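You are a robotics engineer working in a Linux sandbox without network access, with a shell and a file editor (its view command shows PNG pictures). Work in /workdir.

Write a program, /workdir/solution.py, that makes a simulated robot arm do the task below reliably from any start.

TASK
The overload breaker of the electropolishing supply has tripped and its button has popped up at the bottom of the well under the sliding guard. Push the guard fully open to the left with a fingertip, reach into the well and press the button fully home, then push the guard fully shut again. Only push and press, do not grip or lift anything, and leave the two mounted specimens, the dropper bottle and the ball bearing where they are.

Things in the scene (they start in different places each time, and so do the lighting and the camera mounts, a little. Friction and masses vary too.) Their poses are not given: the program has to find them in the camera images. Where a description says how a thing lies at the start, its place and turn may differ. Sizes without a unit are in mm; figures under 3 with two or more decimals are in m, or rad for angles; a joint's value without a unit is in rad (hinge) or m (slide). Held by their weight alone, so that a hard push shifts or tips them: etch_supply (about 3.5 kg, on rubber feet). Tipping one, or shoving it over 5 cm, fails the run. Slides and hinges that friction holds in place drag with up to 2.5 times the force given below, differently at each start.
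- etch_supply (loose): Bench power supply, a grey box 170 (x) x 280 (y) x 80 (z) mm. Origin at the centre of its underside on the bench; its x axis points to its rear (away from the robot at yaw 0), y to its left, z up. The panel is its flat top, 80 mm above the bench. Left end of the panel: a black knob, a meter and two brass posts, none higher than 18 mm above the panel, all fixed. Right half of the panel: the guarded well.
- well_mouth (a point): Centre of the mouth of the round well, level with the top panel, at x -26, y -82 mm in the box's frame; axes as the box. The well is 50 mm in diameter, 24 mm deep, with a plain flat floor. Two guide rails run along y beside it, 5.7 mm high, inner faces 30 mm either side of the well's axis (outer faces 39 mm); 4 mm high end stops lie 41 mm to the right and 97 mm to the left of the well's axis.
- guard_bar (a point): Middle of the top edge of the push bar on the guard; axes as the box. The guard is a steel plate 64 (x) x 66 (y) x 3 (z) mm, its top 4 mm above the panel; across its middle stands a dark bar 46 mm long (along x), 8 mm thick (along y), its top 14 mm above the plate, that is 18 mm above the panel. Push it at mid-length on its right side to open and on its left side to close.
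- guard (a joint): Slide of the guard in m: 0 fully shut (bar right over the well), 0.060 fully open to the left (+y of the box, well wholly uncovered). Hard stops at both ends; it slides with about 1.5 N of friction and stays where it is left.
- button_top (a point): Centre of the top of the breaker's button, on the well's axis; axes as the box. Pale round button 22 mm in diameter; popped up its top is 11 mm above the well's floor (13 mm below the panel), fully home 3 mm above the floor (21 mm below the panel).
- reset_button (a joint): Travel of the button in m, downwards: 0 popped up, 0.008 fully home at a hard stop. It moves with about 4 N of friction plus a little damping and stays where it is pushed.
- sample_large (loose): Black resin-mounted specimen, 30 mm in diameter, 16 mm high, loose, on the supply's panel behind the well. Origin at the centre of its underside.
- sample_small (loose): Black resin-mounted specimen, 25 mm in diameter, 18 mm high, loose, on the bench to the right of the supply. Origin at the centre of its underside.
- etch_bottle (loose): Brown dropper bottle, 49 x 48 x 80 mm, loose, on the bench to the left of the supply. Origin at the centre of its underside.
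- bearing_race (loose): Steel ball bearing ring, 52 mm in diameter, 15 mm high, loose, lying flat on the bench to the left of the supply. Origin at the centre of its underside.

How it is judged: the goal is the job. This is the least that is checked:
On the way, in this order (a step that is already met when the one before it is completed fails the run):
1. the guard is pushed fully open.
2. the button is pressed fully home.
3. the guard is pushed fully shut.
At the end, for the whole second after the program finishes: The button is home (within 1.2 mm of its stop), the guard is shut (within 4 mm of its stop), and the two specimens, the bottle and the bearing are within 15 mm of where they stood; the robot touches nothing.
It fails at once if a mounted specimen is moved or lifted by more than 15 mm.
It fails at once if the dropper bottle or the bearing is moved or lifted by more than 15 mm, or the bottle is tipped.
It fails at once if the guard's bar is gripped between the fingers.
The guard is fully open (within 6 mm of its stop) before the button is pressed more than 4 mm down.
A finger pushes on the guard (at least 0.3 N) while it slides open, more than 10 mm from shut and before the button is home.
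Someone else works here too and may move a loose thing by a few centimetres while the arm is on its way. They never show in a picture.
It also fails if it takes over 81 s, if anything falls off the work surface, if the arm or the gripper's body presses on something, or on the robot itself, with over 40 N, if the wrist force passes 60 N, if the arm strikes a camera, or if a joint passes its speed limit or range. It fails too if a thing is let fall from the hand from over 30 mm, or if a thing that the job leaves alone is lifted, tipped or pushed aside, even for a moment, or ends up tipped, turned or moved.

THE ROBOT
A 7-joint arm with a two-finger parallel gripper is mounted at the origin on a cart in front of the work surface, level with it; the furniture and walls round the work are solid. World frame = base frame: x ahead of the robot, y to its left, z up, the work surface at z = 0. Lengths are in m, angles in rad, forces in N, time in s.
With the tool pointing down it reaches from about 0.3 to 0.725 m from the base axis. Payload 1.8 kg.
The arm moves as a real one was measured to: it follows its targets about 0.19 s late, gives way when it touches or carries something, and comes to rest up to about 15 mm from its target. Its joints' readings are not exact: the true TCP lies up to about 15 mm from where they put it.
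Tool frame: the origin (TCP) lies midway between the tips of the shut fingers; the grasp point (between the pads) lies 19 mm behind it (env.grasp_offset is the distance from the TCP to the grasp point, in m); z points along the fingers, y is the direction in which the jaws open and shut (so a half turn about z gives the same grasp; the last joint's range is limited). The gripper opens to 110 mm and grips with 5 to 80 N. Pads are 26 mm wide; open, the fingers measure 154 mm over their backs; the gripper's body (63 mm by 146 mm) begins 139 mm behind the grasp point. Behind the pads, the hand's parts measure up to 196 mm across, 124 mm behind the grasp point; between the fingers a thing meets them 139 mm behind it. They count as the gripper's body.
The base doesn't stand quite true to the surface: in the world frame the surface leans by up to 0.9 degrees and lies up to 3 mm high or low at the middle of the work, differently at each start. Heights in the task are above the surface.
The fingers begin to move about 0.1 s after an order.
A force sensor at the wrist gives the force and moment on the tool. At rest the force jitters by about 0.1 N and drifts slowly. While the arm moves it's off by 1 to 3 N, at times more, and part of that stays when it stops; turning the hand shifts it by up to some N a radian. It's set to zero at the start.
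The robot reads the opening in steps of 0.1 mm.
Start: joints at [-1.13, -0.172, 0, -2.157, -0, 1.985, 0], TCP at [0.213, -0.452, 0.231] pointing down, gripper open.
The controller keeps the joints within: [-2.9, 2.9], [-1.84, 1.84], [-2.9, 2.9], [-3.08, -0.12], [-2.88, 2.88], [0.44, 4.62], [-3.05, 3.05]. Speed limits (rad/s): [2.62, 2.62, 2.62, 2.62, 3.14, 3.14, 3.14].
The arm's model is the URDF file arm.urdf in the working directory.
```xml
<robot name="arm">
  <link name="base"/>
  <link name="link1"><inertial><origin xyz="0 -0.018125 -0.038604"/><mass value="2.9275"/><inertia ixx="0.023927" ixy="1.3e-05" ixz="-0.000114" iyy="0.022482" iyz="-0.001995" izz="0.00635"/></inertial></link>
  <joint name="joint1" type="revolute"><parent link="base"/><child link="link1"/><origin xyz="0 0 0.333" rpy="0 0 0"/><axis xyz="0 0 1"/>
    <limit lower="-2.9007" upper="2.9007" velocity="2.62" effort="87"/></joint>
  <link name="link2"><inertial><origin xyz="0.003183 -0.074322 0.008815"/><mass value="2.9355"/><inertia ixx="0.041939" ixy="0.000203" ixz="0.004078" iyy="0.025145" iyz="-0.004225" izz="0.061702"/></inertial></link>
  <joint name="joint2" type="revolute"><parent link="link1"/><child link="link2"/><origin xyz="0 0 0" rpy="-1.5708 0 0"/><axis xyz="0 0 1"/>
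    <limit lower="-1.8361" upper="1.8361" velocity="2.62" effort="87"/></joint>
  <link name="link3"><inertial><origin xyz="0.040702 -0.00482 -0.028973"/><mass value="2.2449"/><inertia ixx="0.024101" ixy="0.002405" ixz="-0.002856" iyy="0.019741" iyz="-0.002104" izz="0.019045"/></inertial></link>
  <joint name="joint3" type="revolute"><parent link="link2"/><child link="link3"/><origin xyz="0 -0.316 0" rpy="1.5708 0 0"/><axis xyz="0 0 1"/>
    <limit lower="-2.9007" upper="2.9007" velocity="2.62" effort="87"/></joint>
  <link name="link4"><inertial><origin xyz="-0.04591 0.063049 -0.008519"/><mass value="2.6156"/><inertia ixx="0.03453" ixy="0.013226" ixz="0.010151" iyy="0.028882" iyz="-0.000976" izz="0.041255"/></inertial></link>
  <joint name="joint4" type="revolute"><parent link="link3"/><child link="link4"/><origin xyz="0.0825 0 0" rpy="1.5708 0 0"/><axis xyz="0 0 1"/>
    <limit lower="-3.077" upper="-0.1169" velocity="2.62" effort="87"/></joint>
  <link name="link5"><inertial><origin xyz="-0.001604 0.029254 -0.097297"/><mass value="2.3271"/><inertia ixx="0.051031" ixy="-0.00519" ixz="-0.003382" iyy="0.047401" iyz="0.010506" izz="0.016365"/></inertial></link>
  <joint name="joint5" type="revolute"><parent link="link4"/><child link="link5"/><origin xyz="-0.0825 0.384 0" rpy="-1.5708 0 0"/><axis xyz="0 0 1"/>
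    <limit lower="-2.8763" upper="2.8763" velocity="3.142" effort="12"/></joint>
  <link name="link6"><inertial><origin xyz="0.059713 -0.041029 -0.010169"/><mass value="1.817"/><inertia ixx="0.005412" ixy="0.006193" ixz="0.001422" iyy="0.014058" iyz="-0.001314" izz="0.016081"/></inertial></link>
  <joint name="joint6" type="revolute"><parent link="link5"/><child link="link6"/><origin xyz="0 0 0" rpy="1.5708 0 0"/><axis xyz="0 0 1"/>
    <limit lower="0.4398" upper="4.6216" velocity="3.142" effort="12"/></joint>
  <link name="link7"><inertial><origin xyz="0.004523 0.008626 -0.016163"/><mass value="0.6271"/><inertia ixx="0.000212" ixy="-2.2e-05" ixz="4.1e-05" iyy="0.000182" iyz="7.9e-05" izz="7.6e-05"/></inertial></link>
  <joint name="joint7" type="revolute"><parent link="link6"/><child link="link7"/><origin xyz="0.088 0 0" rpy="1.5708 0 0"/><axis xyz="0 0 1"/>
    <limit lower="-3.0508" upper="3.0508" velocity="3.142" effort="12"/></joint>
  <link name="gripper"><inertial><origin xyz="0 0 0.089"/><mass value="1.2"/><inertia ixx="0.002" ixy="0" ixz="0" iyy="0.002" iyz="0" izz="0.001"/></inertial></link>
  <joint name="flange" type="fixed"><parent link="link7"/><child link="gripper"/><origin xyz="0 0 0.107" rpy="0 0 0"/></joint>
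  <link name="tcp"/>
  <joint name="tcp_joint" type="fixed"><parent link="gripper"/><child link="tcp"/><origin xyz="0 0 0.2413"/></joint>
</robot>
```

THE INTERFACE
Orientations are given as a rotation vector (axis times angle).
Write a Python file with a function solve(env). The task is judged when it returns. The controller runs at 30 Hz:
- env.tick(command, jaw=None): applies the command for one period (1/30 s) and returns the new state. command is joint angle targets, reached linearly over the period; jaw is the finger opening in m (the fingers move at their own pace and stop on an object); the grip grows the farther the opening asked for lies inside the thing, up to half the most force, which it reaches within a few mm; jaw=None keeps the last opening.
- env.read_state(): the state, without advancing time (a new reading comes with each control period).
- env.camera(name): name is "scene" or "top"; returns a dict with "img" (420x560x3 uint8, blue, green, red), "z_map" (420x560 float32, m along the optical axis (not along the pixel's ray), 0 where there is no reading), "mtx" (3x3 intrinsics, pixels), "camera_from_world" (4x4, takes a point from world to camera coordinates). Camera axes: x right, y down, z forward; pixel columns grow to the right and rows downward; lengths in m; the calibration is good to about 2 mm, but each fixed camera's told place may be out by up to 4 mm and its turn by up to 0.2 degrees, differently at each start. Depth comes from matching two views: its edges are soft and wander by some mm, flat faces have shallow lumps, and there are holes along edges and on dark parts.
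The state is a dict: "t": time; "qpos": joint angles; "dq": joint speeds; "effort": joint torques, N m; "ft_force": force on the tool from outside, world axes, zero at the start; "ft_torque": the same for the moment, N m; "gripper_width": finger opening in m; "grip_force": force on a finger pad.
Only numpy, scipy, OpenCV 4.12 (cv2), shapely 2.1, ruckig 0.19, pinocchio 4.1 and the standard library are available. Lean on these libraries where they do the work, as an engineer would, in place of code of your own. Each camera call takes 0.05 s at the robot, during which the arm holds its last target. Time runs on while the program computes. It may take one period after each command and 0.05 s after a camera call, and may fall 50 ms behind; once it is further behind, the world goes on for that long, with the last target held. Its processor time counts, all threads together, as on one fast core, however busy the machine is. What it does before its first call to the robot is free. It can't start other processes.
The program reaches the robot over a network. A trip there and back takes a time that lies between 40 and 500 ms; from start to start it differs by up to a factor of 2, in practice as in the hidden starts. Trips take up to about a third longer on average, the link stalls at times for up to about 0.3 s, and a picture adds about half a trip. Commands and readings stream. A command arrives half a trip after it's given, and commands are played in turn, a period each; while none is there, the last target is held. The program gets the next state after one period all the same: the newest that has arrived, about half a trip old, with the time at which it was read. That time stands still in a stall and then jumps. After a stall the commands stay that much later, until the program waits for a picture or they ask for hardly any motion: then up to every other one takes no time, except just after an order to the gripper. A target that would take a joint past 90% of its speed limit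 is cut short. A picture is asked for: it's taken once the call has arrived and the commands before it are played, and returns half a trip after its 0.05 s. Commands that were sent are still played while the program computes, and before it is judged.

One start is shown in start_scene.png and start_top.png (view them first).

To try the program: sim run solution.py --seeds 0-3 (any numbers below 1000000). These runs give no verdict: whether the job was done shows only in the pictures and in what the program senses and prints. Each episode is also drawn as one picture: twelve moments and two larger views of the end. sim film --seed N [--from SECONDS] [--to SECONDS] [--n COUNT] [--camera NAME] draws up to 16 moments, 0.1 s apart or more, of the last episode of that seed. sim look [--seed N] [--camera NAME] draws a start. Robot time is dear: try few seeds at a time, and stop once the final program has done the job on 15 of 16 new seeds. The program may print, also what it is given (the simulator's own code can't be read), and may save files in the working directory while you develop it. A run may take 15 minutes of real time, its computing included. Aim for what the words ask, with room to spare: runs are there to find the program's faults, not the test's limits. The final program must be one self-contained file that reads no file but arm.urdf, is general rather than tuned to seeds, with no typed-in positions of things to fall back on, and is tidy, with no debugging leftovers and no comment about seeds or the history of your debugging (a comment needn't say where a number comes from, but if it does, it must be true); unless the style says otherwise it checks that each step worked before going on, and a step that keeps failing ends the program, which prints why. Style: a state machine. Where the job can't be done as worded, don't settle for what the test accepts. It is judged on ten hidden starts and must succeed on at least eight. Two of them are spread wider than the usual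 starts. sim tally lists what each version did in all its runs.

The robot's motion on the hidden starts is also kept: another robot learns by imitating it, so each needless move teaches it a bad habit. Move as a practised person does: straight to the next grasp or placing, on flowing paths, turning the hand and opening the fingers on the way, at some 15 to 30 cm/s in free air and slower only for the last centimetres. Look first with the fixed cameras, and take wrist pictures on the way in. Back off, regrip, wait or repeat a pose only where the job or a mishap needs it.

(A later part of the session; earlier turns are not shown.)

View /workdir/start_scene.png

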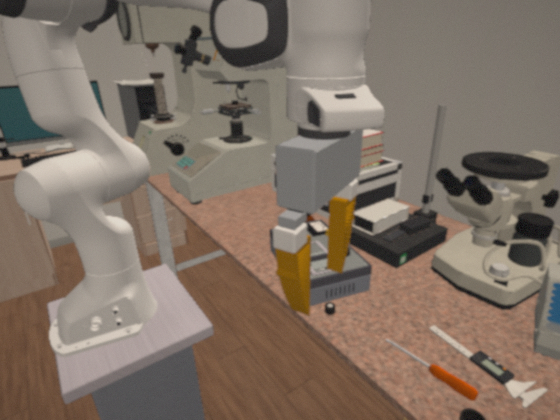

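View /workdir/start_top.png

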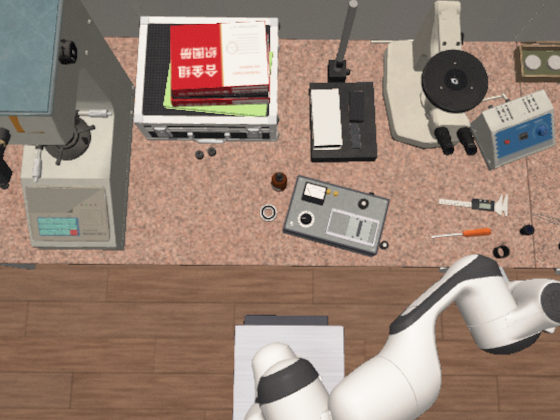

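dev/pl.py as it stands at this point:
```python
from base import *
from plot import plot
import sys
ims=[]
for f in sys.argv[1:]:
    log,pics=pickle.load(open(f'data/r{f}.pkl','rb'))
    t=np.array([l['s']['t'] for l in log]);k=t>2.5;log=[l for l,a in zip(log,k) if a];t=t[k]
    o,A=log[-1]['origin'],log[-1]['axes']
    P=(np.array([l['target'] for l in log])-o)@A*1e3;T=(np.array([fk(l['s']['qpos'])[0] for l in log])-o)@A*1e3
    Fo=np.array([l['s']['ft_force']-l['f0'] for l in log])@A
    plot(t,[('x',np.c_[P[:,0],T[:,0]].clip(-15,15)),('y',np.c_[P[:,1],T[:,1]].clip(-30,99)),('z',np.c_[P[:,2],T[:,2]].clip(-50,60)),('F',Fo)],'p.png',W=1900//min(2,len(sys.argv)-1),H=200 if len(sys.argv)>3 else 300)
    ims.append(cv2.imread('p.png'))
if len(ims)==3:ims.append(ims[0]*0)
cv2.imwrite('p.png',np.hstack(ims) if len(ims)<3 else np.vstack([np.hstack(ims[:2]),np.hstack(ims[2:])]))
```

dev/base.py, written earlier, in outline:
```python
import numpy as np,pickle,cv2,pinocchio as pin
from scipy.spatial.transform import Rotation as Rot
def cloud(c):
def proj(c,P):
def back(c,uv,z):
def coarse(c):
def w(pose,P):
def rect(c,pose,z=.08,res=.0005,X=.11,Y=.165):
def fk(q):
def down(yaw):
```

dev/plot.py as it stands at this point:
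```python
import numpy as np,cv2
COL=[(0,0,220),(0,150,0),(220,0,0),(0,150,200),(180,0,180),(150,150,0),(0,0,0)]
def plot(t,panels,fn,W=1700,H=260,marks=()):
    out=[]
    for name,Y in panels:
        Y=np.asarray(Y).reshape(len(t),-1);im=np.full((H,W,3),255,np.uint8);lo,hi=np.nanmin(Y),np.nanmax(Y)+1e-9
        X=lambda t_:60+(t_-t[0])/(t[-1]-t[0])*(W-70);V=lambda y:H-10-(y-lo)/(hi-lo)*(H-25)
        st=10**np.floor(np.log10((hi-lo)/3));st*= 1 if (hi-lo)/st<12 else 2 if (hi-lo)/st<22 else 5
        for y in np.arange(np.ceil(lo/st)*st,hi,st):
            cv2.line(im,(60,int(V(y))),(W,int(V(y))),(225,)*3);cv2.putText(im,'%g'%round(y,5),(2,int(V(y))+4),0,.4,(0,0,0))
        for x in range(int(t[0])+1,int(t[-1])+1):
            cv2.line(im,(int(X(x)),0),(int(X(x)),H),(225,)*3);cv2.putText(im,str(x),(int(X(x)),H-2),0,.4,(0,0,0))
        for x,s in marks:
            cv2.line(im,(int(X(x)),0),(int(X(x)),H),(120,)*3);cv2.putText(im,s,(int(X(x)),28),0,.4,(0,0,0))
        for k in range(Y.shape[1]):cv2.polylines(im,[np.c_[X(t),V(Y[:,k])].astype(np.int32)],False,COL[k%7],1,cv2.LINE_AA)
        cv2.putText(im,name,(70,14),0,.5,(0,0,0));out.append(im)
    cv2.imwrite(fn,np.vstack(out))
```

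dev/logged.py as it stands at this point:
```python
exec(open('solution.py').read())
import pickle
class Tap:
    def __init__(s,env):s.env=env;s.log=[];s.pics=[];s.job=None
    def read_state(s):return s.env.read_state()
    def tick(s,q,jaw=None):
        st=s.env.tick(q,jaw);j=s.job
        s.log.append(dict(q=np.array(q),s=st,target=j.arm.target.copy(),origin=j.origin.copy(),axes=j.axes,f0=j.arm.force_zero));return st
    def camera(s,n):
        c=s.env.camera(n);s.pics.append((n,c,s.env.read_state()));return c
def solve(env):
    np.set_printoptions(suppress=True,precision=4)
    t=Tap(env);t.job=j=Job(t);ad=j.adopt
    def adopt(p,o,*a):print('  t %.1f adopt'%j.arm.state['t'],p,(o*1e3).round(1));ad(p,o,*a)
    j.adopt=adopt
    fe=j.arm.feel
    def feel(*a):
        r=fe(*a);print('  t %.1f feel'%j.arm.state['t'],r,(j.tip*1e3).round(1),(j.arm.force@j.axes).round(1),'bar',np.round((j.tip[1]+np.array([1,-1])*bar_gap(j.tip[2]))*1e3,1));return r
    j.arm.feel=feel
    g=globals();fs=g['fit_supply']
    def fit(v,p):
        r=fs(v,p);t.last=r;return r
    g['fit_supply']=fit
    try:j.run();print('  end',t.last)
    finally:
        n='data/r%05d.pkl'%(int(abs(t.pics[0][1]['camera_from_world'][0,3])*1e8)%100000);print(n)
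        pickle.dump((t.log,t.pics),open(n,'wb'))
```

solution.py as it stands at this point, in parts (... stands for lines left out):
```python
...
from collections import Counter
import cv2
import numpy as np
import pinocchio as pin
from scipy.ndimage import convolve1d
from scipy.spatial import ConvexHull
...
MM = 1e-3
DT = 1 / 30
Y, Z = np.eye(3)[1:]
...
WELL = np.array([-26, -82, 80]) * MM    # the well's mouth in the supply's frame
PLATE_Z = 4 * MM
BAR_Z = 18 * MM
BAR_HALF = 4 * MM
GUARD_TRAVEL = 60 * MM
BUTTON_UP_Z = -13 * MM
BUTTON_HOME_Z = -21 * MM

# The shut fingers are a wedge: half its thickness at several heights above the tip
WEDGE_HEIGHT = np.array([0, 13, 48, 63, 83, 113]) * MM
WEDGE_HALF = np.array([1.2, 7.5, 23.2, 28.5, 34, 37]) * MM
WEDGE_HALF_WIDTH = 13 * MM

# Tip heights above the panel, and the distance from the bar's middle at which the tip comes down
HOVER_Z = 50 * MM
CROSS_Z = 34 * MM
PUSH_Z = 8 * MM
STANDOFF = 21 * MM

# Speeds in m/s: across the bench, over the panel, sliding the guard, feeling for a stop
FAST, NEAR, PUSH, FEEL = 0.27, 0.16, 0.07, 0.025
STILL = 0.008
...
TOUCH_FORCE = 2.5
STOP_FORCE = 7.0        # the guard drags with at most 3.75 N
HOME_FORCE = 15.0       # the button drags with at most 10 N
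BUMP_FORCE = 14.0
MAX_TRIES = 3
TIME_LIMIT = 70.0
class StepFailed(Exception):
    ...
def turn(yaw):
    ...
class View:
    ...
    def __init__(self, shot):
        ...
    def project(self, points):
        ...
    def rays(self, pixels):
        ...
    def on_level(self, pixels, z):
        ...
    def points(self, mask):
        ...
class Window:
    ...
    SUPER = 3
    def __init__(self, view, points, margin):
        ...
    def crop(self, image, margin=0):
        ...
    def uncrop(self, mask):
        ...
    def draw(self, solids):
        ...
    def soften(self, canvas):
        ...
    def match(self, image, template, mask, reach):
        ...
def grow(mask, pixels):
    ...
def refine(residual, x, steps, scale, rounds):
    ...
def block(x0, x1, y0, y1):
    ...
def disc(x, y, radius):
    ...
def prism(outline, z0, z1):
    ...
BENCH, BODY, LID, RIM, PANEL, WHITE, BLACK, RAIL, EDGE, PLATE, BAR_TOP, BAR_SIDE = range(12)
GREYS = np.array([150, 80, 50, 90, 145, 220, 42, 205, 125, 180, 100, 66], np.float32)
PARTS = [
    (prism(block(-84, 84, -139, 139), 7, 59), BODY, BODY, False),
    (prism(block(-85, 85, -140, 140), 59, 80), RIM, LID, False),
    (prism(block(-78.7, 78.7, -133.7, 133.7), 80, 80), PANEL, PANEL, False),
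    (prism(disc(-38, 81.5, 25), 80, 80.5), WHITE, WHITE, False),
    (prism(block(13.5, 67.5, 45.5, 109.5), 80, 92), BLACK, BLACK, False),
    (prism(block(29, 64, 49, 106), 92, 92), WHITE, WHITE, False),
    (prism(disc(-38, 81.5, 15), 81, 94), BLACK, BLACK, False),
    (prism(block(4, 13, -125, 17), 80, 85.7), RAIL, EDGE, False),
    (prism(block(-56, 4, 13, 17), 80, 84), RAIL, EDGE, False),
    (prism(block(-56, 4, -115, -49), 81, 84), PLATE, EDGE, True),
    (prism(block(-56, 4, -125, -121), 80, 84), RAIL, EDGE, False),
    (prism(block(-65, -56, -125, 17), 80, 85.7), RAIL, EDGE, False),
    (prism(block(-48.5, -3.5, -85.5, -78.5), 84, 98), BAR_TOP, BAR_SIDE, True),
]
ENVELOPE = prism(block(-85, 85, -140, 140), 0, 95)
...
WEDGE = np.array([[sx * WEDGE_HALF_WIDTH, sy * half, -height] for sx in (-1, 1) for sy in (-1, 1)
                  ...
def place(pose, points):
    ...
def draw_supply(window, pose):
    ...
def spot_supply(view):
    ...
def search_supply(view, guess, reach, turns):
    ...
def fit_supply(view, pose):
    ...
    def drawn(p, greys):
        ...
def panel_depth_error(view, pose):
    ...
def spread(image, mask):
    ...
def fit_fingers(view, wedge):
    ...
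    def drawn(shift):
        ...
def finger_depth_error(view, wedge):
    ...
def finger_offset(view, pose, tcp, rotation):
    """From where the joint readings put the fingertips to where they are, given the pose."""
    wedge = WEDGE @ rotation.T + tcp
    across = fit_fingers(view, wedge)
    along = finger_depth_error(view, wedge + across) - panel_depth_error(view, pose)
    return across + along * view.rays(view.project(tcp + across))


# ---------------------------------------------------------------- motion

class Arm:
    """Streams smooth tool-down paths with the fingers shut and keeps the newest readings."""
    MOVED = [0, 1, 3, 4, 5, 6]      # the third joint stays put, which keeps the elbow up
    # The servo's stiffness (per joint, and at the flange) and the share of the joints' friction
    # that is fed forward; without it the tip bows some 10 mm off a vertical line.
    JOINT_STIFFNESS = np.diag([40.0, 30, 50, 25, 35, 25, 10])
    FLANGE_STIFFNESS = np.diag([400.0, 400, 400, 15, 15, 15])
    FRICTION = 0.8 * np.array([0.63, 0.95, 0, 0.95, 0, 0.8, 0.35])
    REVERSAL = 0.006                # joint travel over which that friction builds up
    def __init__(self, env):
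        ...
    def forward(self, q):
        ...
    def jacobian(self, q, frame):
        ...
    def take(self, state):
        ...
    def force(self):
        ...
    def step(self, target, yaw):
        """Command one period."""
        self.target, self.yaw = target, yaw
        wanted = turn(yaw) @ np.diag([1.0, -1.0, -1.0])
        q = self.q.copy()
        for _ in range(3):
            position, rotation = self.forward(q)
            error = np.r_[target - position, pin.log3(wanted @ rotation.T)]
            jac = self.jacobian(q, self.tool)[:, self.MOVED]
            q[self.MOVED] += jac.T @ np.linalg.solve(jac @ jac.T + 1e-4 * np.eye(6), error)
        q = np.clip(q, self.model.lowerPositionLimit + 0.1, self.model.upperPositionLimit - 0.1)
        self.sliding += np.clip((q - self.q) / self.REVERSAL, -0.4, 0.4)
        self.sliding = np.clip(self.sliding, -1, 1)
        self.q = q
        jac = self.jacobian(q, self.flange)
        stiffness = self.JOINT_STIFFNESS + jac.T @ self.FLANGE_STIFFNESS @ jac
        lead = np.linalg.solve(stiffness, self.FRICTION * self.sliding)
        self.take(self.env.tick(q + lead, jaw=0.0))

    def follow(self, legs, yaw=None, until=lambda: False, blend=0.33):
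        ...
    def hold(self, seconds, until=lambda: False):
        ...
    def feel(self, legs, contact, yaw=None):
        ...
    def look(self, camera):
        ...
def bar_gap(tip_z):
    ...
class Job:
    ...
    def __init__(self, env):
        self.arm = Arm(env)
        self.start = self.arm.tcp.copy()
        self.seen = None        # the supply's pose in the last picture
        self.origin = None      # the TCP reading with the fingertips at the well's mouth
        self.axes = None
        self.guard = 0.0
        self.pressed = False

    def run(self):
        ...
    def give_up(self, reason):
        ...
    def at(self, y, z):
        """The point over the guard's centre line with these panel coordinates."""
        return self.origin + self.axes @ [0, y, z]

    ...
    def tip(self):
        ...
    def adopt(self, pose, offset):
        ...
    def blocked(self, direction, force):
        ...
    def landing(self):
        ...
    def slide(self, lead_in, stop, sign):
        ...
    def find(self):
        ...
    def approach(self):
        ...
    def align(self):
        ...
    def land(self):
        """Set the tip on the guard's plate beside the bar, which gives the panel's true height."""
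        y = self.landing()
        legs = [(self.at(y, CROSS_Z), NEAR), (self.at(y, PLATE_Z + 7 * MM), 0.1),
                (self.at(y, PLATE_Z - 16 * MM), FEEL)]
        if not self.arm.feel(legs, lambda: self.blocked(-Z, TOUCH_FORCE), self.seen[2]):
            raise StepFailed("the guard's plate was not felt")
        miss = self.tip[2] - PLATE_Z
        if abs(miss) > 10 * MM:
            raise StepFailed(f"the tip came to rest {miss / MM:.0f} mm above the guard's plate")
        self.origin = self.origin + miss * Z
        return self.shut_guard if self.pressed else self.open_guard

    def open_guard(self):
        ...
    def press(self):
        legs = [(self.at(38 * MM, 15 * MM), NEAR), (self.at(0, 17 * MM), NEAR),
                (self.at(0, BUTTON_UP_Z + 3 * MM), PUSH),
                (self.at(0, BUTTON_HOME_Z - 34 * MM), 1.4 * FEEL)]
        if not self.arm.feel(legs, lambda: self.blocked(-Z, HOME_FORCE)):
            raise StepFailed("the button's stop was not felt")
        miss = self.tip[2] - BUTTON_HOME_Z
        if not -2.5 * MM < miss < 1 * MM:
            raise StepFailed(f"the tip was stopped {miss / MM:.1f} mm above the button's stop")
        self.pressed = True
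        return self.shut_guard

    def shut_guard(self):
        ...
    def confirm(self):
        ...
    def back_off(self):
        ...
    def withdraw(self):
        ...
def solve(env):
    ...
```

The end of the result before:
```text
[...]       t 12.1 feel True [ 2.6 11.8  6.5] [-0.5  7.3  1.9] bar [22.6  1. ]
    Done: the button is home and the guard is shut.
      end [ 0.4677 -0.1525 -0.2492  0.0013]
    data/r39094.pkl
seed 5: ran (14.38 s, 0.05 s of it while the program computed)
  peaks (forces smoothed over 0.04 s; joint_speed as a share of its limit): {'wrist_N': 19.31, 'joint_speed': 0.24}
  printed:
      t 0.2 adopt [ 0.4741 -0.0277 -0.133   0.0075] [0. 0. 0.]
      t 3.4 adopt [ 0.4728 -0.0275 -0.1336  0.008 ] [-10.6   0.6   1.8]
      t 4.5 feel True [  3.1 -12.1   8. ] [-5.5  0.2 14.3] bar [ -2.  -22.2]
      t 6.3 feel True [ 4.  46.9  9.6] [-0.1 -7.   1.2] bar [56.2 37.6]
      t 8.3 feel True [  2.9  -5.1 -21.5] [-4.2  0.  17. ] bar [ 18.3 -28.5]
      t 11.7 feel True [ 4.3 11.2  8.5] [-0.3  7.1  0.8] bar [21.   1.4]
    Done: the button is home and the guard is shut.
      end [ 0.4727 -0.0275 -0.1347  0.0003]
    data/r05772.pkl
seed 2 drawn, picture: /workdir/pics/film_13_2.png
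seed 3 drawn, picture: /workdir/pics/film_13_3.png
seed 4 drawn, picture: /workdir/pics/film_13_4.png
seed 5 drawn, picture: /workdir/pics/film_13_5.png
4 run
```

```bash
cd /workdir; python dev/pl.py 49382 05772
```

View /workdir/p.png

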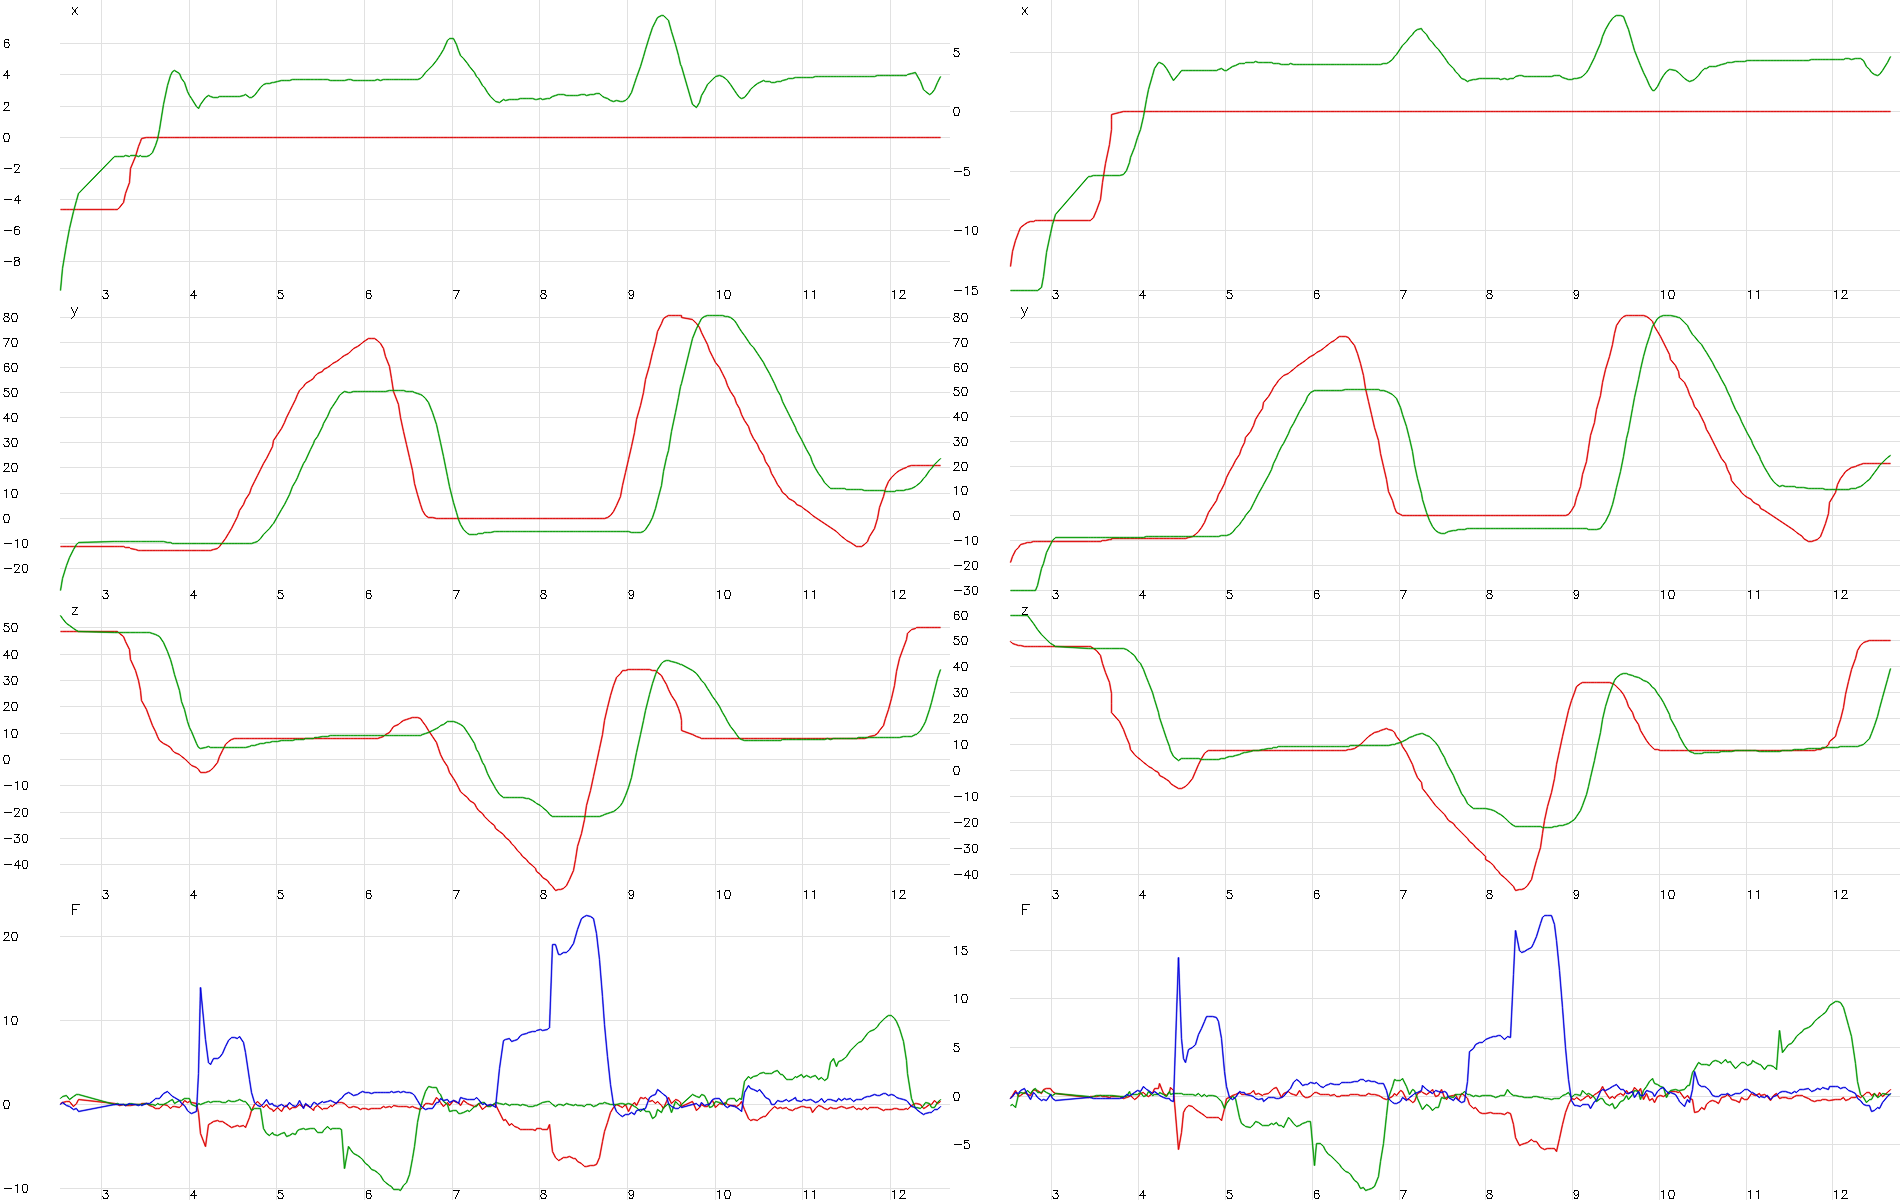

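```bash
cd /workdir; cat > dev/j.py <<'E'
from base import *
from plot import plot
import sys
pan=[]
log,pics=pickle.load(open(f'data/r{sys.argv[1]}.pkl','rb'))
t=np.array([l['s']['t'] for l in log]);q=np.array([l['s']['qpos'] for l in log]);Q=np.array([l['q'] for l in log]);dq=np.array([l['s']['dq'] for l in log])
E=np.array([l['s']['effort'] for l in log]);g=np.array([pin.computeGeneralizedGravity(M,D,a).copy() for a in q])
J=np.array([pin.computeFrameJacobian(M,D,a,F,pin.LOCAL_WORLD_ALIGNED).copy() for a in q]);ext=np.einsum('nij,ni->nj',J[:,:3],np.array([l['s']['ft_force'] for l in log]))
plot(t,[('q3 q5 cmd3 cmd5',np.c_[q[:,[2,4]],Q[:,[2,4]]]),('fric 3 5 1',(E-g+ext)[:,[2,4,0]].clip(-2,2)),('F',[l['s']['ft_force'] for l in log])],'p.png')
E
python dev/j.py 49382
```

View /workdir/p.png

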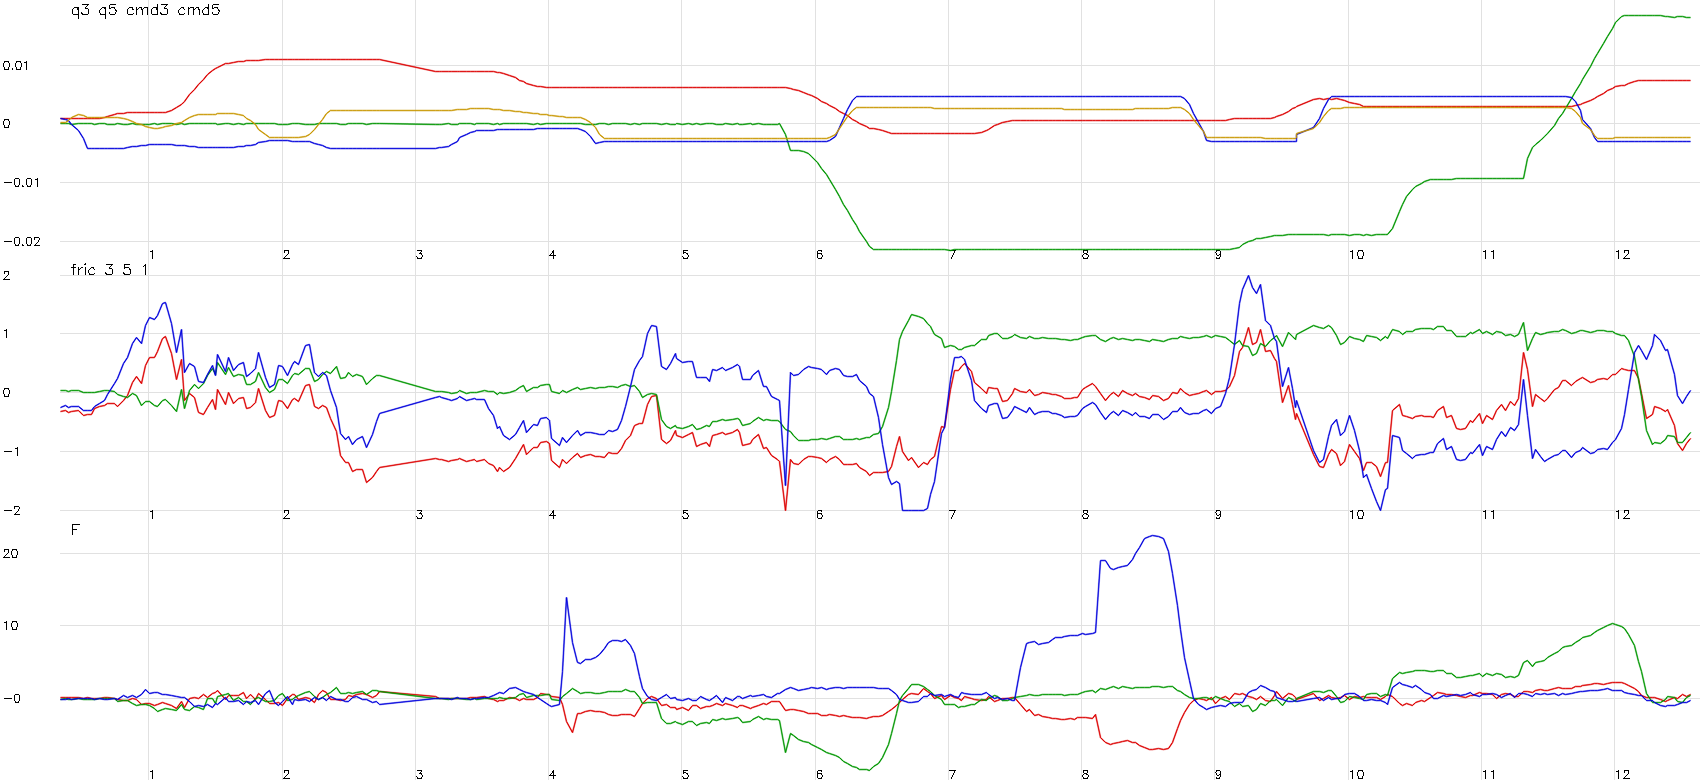

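```bash
cd /workdir; cat > dev/ed.py <<'E'
s=open('solution.py').read()
def rep(a,b):
    global s
    assert s.count(a)==1,a
    s=s.replace(a,b)
rep("0.95, 0, 0.8, 0.35]","0.95, 0.95, 0.8, 0.35]")
rep('''        self.sliding += np.clip((q - self.q) / self.REVERSAL, -0.4, 0.4)
        self.sliding = np.clip(self.sliding, -1, 1)
''','''        change = (q - self.q) / self.REVERSAL
        # A sideways push bends the fifth joint, and its friction would leave it bent
        bent = (q[4] - self.state["qpos"][4]) / self.REVERSAL
        change[4] = 0.3 * (np.clip(bent, -1, 1) - self.sliding[4])
        self.sliding = np.clip(self.sliding + np.clip(change, -0.4, 0.4), -1, 1)
''')
rep('''    along = finger_depth_error(view, wedge + across) - panel_depth_error(view, pose)
''','''    along = finger_depth_error(view, wedge + across) - panel_depth_error(view, pose) + DEPTH_BIAS
''')
rep('''WEDGE_HALF_WIDTH = 13 * MM
''','''WEDGE_HALF_WIDTH = 13 * MM
DEPTH_BIAS = 3 * MM     # the depth map puts the fingers this much too near, compared with touch
''')
rep("(self.at(y, PLATE_Z + 7 * MM), 0.1)","(self.at(y, PLATE_Z + 14 * MM), 0.1)")
rep("(self.at(y, PLATE_Z - 16 * MM), FEEL)","(self.at(y, PLATE_Z - 14 * MM), FEEL)")
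rep('''        self.origin = self.origin + miss * Z
''','''        self.origin = self.origin + miss * Z
        self.trim -= np.clip(self.tip[0], -5 * MM, 5 * MM)
''')
rep("self.axes @ [0, y, z]","self.axes @ [self.trim, y, z]")
rep('''        self.guard = 0.0
''','''        self.trim = 0.0         # makes up for the arm resting off the guard's centre line
        self.guard = 0.0
''')
open('solution.py','w').write(s)
E
python dev/ed.py; sim run dev/logged.py --seeds 6-11 | grep -v drawn
```

```text
seed 6: ran (14.45 s)
  peaks (forces smoothed over 0.04 s; joint_speed as a share of its limit): {'wrist_N': 23.92, 'joint_speed': 0.25}
  printed:
      t 0.2 adopt [ 0.4655 -0.0816 -0.0714  0.0086] [0. 0. 0.]
      t 3.1 adopt [ 0.4736 -0.0681 -0.0735  0.0096] [ 3.1 18.3 -3. ]
      t 4.3 feel True [ 3.2 -8.9  8.1] [-1.   0.   3.5] bar [  1.1 -18.9]
      t 6.2 feel True [ 3.1 50.9  7.9] [ 0.2 -7.1  0.6] bar [61.  40.9]
      t 8.4 feel True [ -0.8  -2.8 -22. ] [-4.9  0.4 15.3] bar [ 20.8 -26.4]
      t 11.8 feel True [-1.2 10.9  6.7] [-0.9  7.3  1.2] bar [21.6  0.2]
    Done: the button is home and the guard is shut.
      end [ 0.4733 -0.0685 -0.0742  0.0011]
    data/r82786.pkl
seed 7: ran (16.17 s, 0.05 s of it while the program computed)
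  peaks (forces smoothed over 0.04 s; joint_speed as a share of its limit): {'wrist_N': 24.87, 'joint_speed': 0.27}
  printed:
      t 0.3 adopt [ 0.4527  0.114  -0.1621  0.0022] [0. 0. 0.]
      t 3.9 adopt [ 0.4576  0.1193 -0.1748  0.0037] [-1.5  8.8 -5.2]
      t 5.2 feel True [  2.2 -14.6   5.2] [-1.4 -0.2  5.4] bar [ -3.1 -26. ]
      t 7.5 feel True [ 0.4 53.5  9.9] [ 0.4 -7.2  2.9] bar [62.7 44.4]
      t 9.7 feel True [  1.4  -2.2 -21.6] [-4.4 -1.5 15.2] bar [ 21.2 -25.7]
      t 13.4 feel True [ 4.   9.8 10.3] [-0.7  7.1  0.8] bar [18.8  0.8]
    Done: the button is home and the guard is shut.
      end [ 0.4576  0.1195 -0.1757  0.0009]
    data/r25322.pkl
seed 8: ran (15.03 s, 0.11 s of it while the program computed)
  peaks (forces smoothed over 0.04 s; joint_speed as a share of its limit): {'wrist_N': 21.53, 'joint_speed': 0.25}
  printed:
      t 0.2 adopt [0.4493 0.0033 0.1744 0.0131] [0. 0. 0.]
      t 3.5 adopt [0.453  0.0038 0.1734 0.0134] [-1.8  4.  -1.5]
      t 4.8 feel True [ 3.5 -5.8  7.1] [-0.5  0.5  2.8] bar [  4.6 -16.3]
      t 6.8 feel True [ 2.9 53.3  8.5] [ 0.1 -7.   0.6] bar [63.1 43.5]
      t 8.9 feel True [ -1.2  -3.5 -22.4] [-5.8  1.4 17.9] bar [ 20.3 -27.3]
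      t 12.3 feel True [-1.   9.8  8.1] [-1.3  7.9  1.9] bar [19.8 -0.2]
    Done: the button is home and the guard is shut.
      end [0.4532 0.004  0.174  0.0003]
    data/r51557.pkl
seed 9: ran (14.69 s, 0.11 s of it while the program computed)
  peaks (forces smoothed over 0.04 s; joint_speed as a share of its limit): {'wrist_N': 19.47, 'joint_speed': 0.22}
  printed:
      t 0.2 adopt [ 0.5009 -0.0934  0.1661  0.004 ] [0. 0. 0.]
      t 3.2 adopt [ 0.4976 -0.0888  0.1688  0.0049] [-5.  10.4 -2.2]
      t 4.4 feel True [  3.8 -15.1   6.6] [-0.9  0.5  3.7] bar [ -4.3 -25.8]
      t 6.5 feel True [ 2.8 51.4  9.2] [ 0.1 -7.3  0.5] bar [60.8 41.9]
      t 8.6 feel True [ -2.   -3.2 -22.4] [-5.   2.  18.4] bar [ 20.6 -26.9]
      t 12.0 feel True [-2.2  9.6  8.1] [-0.3  7.3  1.2] bar [19.6 -0.3]
    Done: the button is home and the guard is shut.
      end [ 0.4977 -0.0887  0.169   0.0007]
    data/r20487.pkl
seed 10: ran (14.07 s, 0.05 s of it while the program computed)
  peaks (forces smoothed over 0.04 s; joint_speed as a share of its limit): {'wrist_N': 22.25, 'joint_speed': 0.23}
  printed:
      t 0.2 adopt [ 0.4238 -0.1492 -0.2126  0.003 ] [0. 0. 0.]
      t 2.8 adopt [ 0.4304 -0.1425 -0.2159  0.0034] [ 1.8 15.4 -5. ]
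      t 4.1 feel True [  3.4 -16.6   4.5] [-1.4  0.4  5.8] bar [ -4.9 -28.4]
      t 6.2 feel True [ 2.8 51.5  8.2] [ 0.2 -7.4  0.6] bar [61.4 41.5]
      t 8.3 feel True [ -1.1  -2.4 -21.9] [-5.8  0.9 17.6] bar [ 21.2 -26. ]
      t 11.5 feel True [-0.8 10.4  8.1] [-0.7  7.   1.5] bar [20.4  0.4]
    Done: the button is home and the guard is shut.
      end [ 0.4304 -0.1431 -0.2145  0.0009]
    data/r87932.pkl
seed 11: ran (13.67 s, 0.05 s of it while the program computed)
  peaks (forces smoothed over 0.04 s; joint_speed as a share of its limit): {'wrist_N': 19.19, 'joint_speed': 0.23}
  printed:
      t 0.2 adopt [ 0.4175 -0.1272 -0.2811  0.014 ] [0. 0. 0.]
      t 2.9 adopt [ 0.4175 -0.1304 -0.2803  0.0147] [-13.3   0.4   1.9]
      t 4.1 feel True [ 2.8 -5.3  8.1] [-1.1 -0.2  2.7] bar [  4.6 -15.3]
      t 5.9 feel True [ 2.1 50.6  8.7] [ 0.3 -7.1  0.6] bar [60.3 41. ]
      t 7.9 feel True [ -0.3  -2.4 -22.2] [-5.9  0.1 16.3] bar [ 21.3 -26.1]
      t 11.1 feel True [0.6 9.8 7.7] [-0.8  7.4  1.1] bar [20.  -0.4]
    Done: the button is home and the guard is shut.
      end [ 0.4177 -0.13   -0.2795  0.0008]
    data/r27293.pkl
6 run
```

```bash
cd /workdir; sed -i 's/if not -2.5 \* MM < miss < 1 \* MM:/if not -3 * MM < miss < 0.5 * MM:/' solution.py
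mk(){ python - "$1" "$2" <<'E'
import sys
s=open('dev/logged.py').read()
s=s.replace("    def adopt(p,o,*a):","    cnt=[0]\n    def adopt(p,o,*a):\n        cnt[0]+=1;n=cnt[0]\n        "+sys.argv[2]+"\n        ").replace("\n        print('  t %.1f adopt","\n        print('  t %.1f adopt")
open(f'dev/{sys.argv[1]}.py','w').write(s)
E
}
mk f1 "p=p+([-.035,-.03,.15,0] if n==1 else 0);o=o+([.016,0,0] if n==2 else 0)"
mk f2 "p=p+([.03,.035,-.15,0] if n==1 else 0);o=o+([0,-.022,0] if n==2 else 0)"
mk f3 "p=p+([-.03,-.16,0,0] if n==1 else 0);o=o+([0,.025,0] if n==3 else 0)"
sim run dev/f1.py --seeds 12; sim run dev/f2.py --seeds 13; sim run dev/f3.py --seeds 14
```

```text
seed 12: ran (15.22 s)
  peaks (forces smoothed over 0.04 s; joint_speed as a share of its limit): {'wrist_N': 19.43, 'joint_speed': 0.27}
  printed:
      t 0.2 adopt [ 0.4414  0.0918 -0.0423  0.0096] [0. 0. 0.]
      t 3.7 adopt [ 0.4737  0.1168 -0.1982  0.0097] [ 6.9 -2.3  5.2]
      t 4.8 feel True [  0.4 -10.   13.2] [-3.3 -0.6 14. ] bar [ -2.5 -17.5]
      t 6.9 feel True [ 1.7 54.4  9.9] [-0.1 -7.3  2.8] bar [63.5 45.3]
      t 9.0 feel True [  8.4  -0.1 -21.1] [-2.3 -1.7 15.1] bar [ 23.1 -23.3]
      t 12.5 feel True [ 5.3  9.7 10.2] [-1.2  7.4  0.6] bar [18.7  0.8]
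    Done: the button is home and the guard is shut.
      end [ 0.4738  0.1163 -0.1925  0.0007]
    data/r96522.pkl
seed 12 drawn, picture: /workdir/pics/film_20_12.png
1 run
seed 13: ran (17.3 s)
  peaks (forces smoothed over 0.04 s; joint_speed as a share of its limit): {'wrist_N': 21.94, 'joint_speed': 0.25}
  printed:
      t 0.2 adopt [ 0.5231  0.0961 -0.2933  0.003 ] [0. 0. 0.]
      t 3.7 adopt [ 0.4881  0.0632 -0.1527  0.0053] [ -3.  -14.8  -2.9]
      t 4.6 feel True [  6.6 -14.1  19.1] [-4.  -0.3 15. ] bar [ -8.9 -19.3]
    land failed, trying again: the tip came to rest 15 mm above the guard's plate
      t 5.7 adopt [ 0.4885  0.0631 -0.1513  0.005 ] [-2.9  5.3 -1.3]
      t 7.0 feel True [  3.  -16.5   7.7] [-1.  -0.6  4.3] bar [ -6.3 -26.7]
      t 9.1 feel True [ 0.7 50.2  9.1] [ 0.4 -7.3  1.5] bar [59.7 40.7]
      t 11.2 feel True [  0.   -2.1 -22.1] [-5.  -1.1 18.6] bar [ 21.5 -25.8]
      t 14.7 feel True [1.7 9.8 9. ] [-0.7  7.1  0.4] bar [19.4  0.3]
    Done: the button is home and the guard is shut.
      end [ 0.4887  0.0635 -0.1512  0.0016]
    data/r89250.pkl
seed 13 drawn, picture: /workdir/pics/film_21_13.png
1 run
seed 14: ran (25.03 s)
  peaks (forces smoothed over 0.04 s; joint_speed as a share of its limit): {'wrist_N': 21.24, 'joint_speed': 0.22}
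  printed:
      t 0.2 adopt [ 0.4529 -0.2588  0.2197  0.0062] [0. 0. 0.]
    align failed, trying again: the picture does not match the supply
      t 4.8 adopt [ 0.4829 -0.0985  0.2206  0.0059] [0. 0. 0.]
      t 7.7 adopt [ 0.4868 -0.0959  0.2229  0.0074] [-0.8 42.5 -5.6]
      t 9.3 feel True [  2.  -16.8   3.7] [-1.3 -1.2  3.7] bar [ -4.8 -28.9]
      t 12.6 feel False [ 4.7 66.9  9.3] [ 0.8 -2.7  0.2] bar [76.3 57.5]
    open_guard failed, trying again: the guard's stop was not felt
      t 13.8 adopt [ 0.4864 -0.0963  0.2219  0.0481] [-0.9 14.7 -7.6]
      t 15.4 feel True [ 0.9 26.   1.2] [-1.5  0.7  6.6] bar [39.2 12.8]
      t 16.9 feel True [ 3.  53.1 10.2] [-0.  -7.2  1.2] bar [62.1 44.1]
      t 19.0 feel True [ -1.3  -3.4 -21.9] [-4.7  2.2 18.7] bar [ 20.2 -27. ]
      t 22.4 feel True [-2.  10.2  8.1] [-0.3  7.   1.9] bar [20.2  0.2]
    Done: the button is home and the guard is shut.
      end [ 0.4865 -0.0965  0.2235  0.0006]
    data/r56225.pkl
seed 14 drawn, picture: /workdir/pics/film_22_14.png
1 run
```

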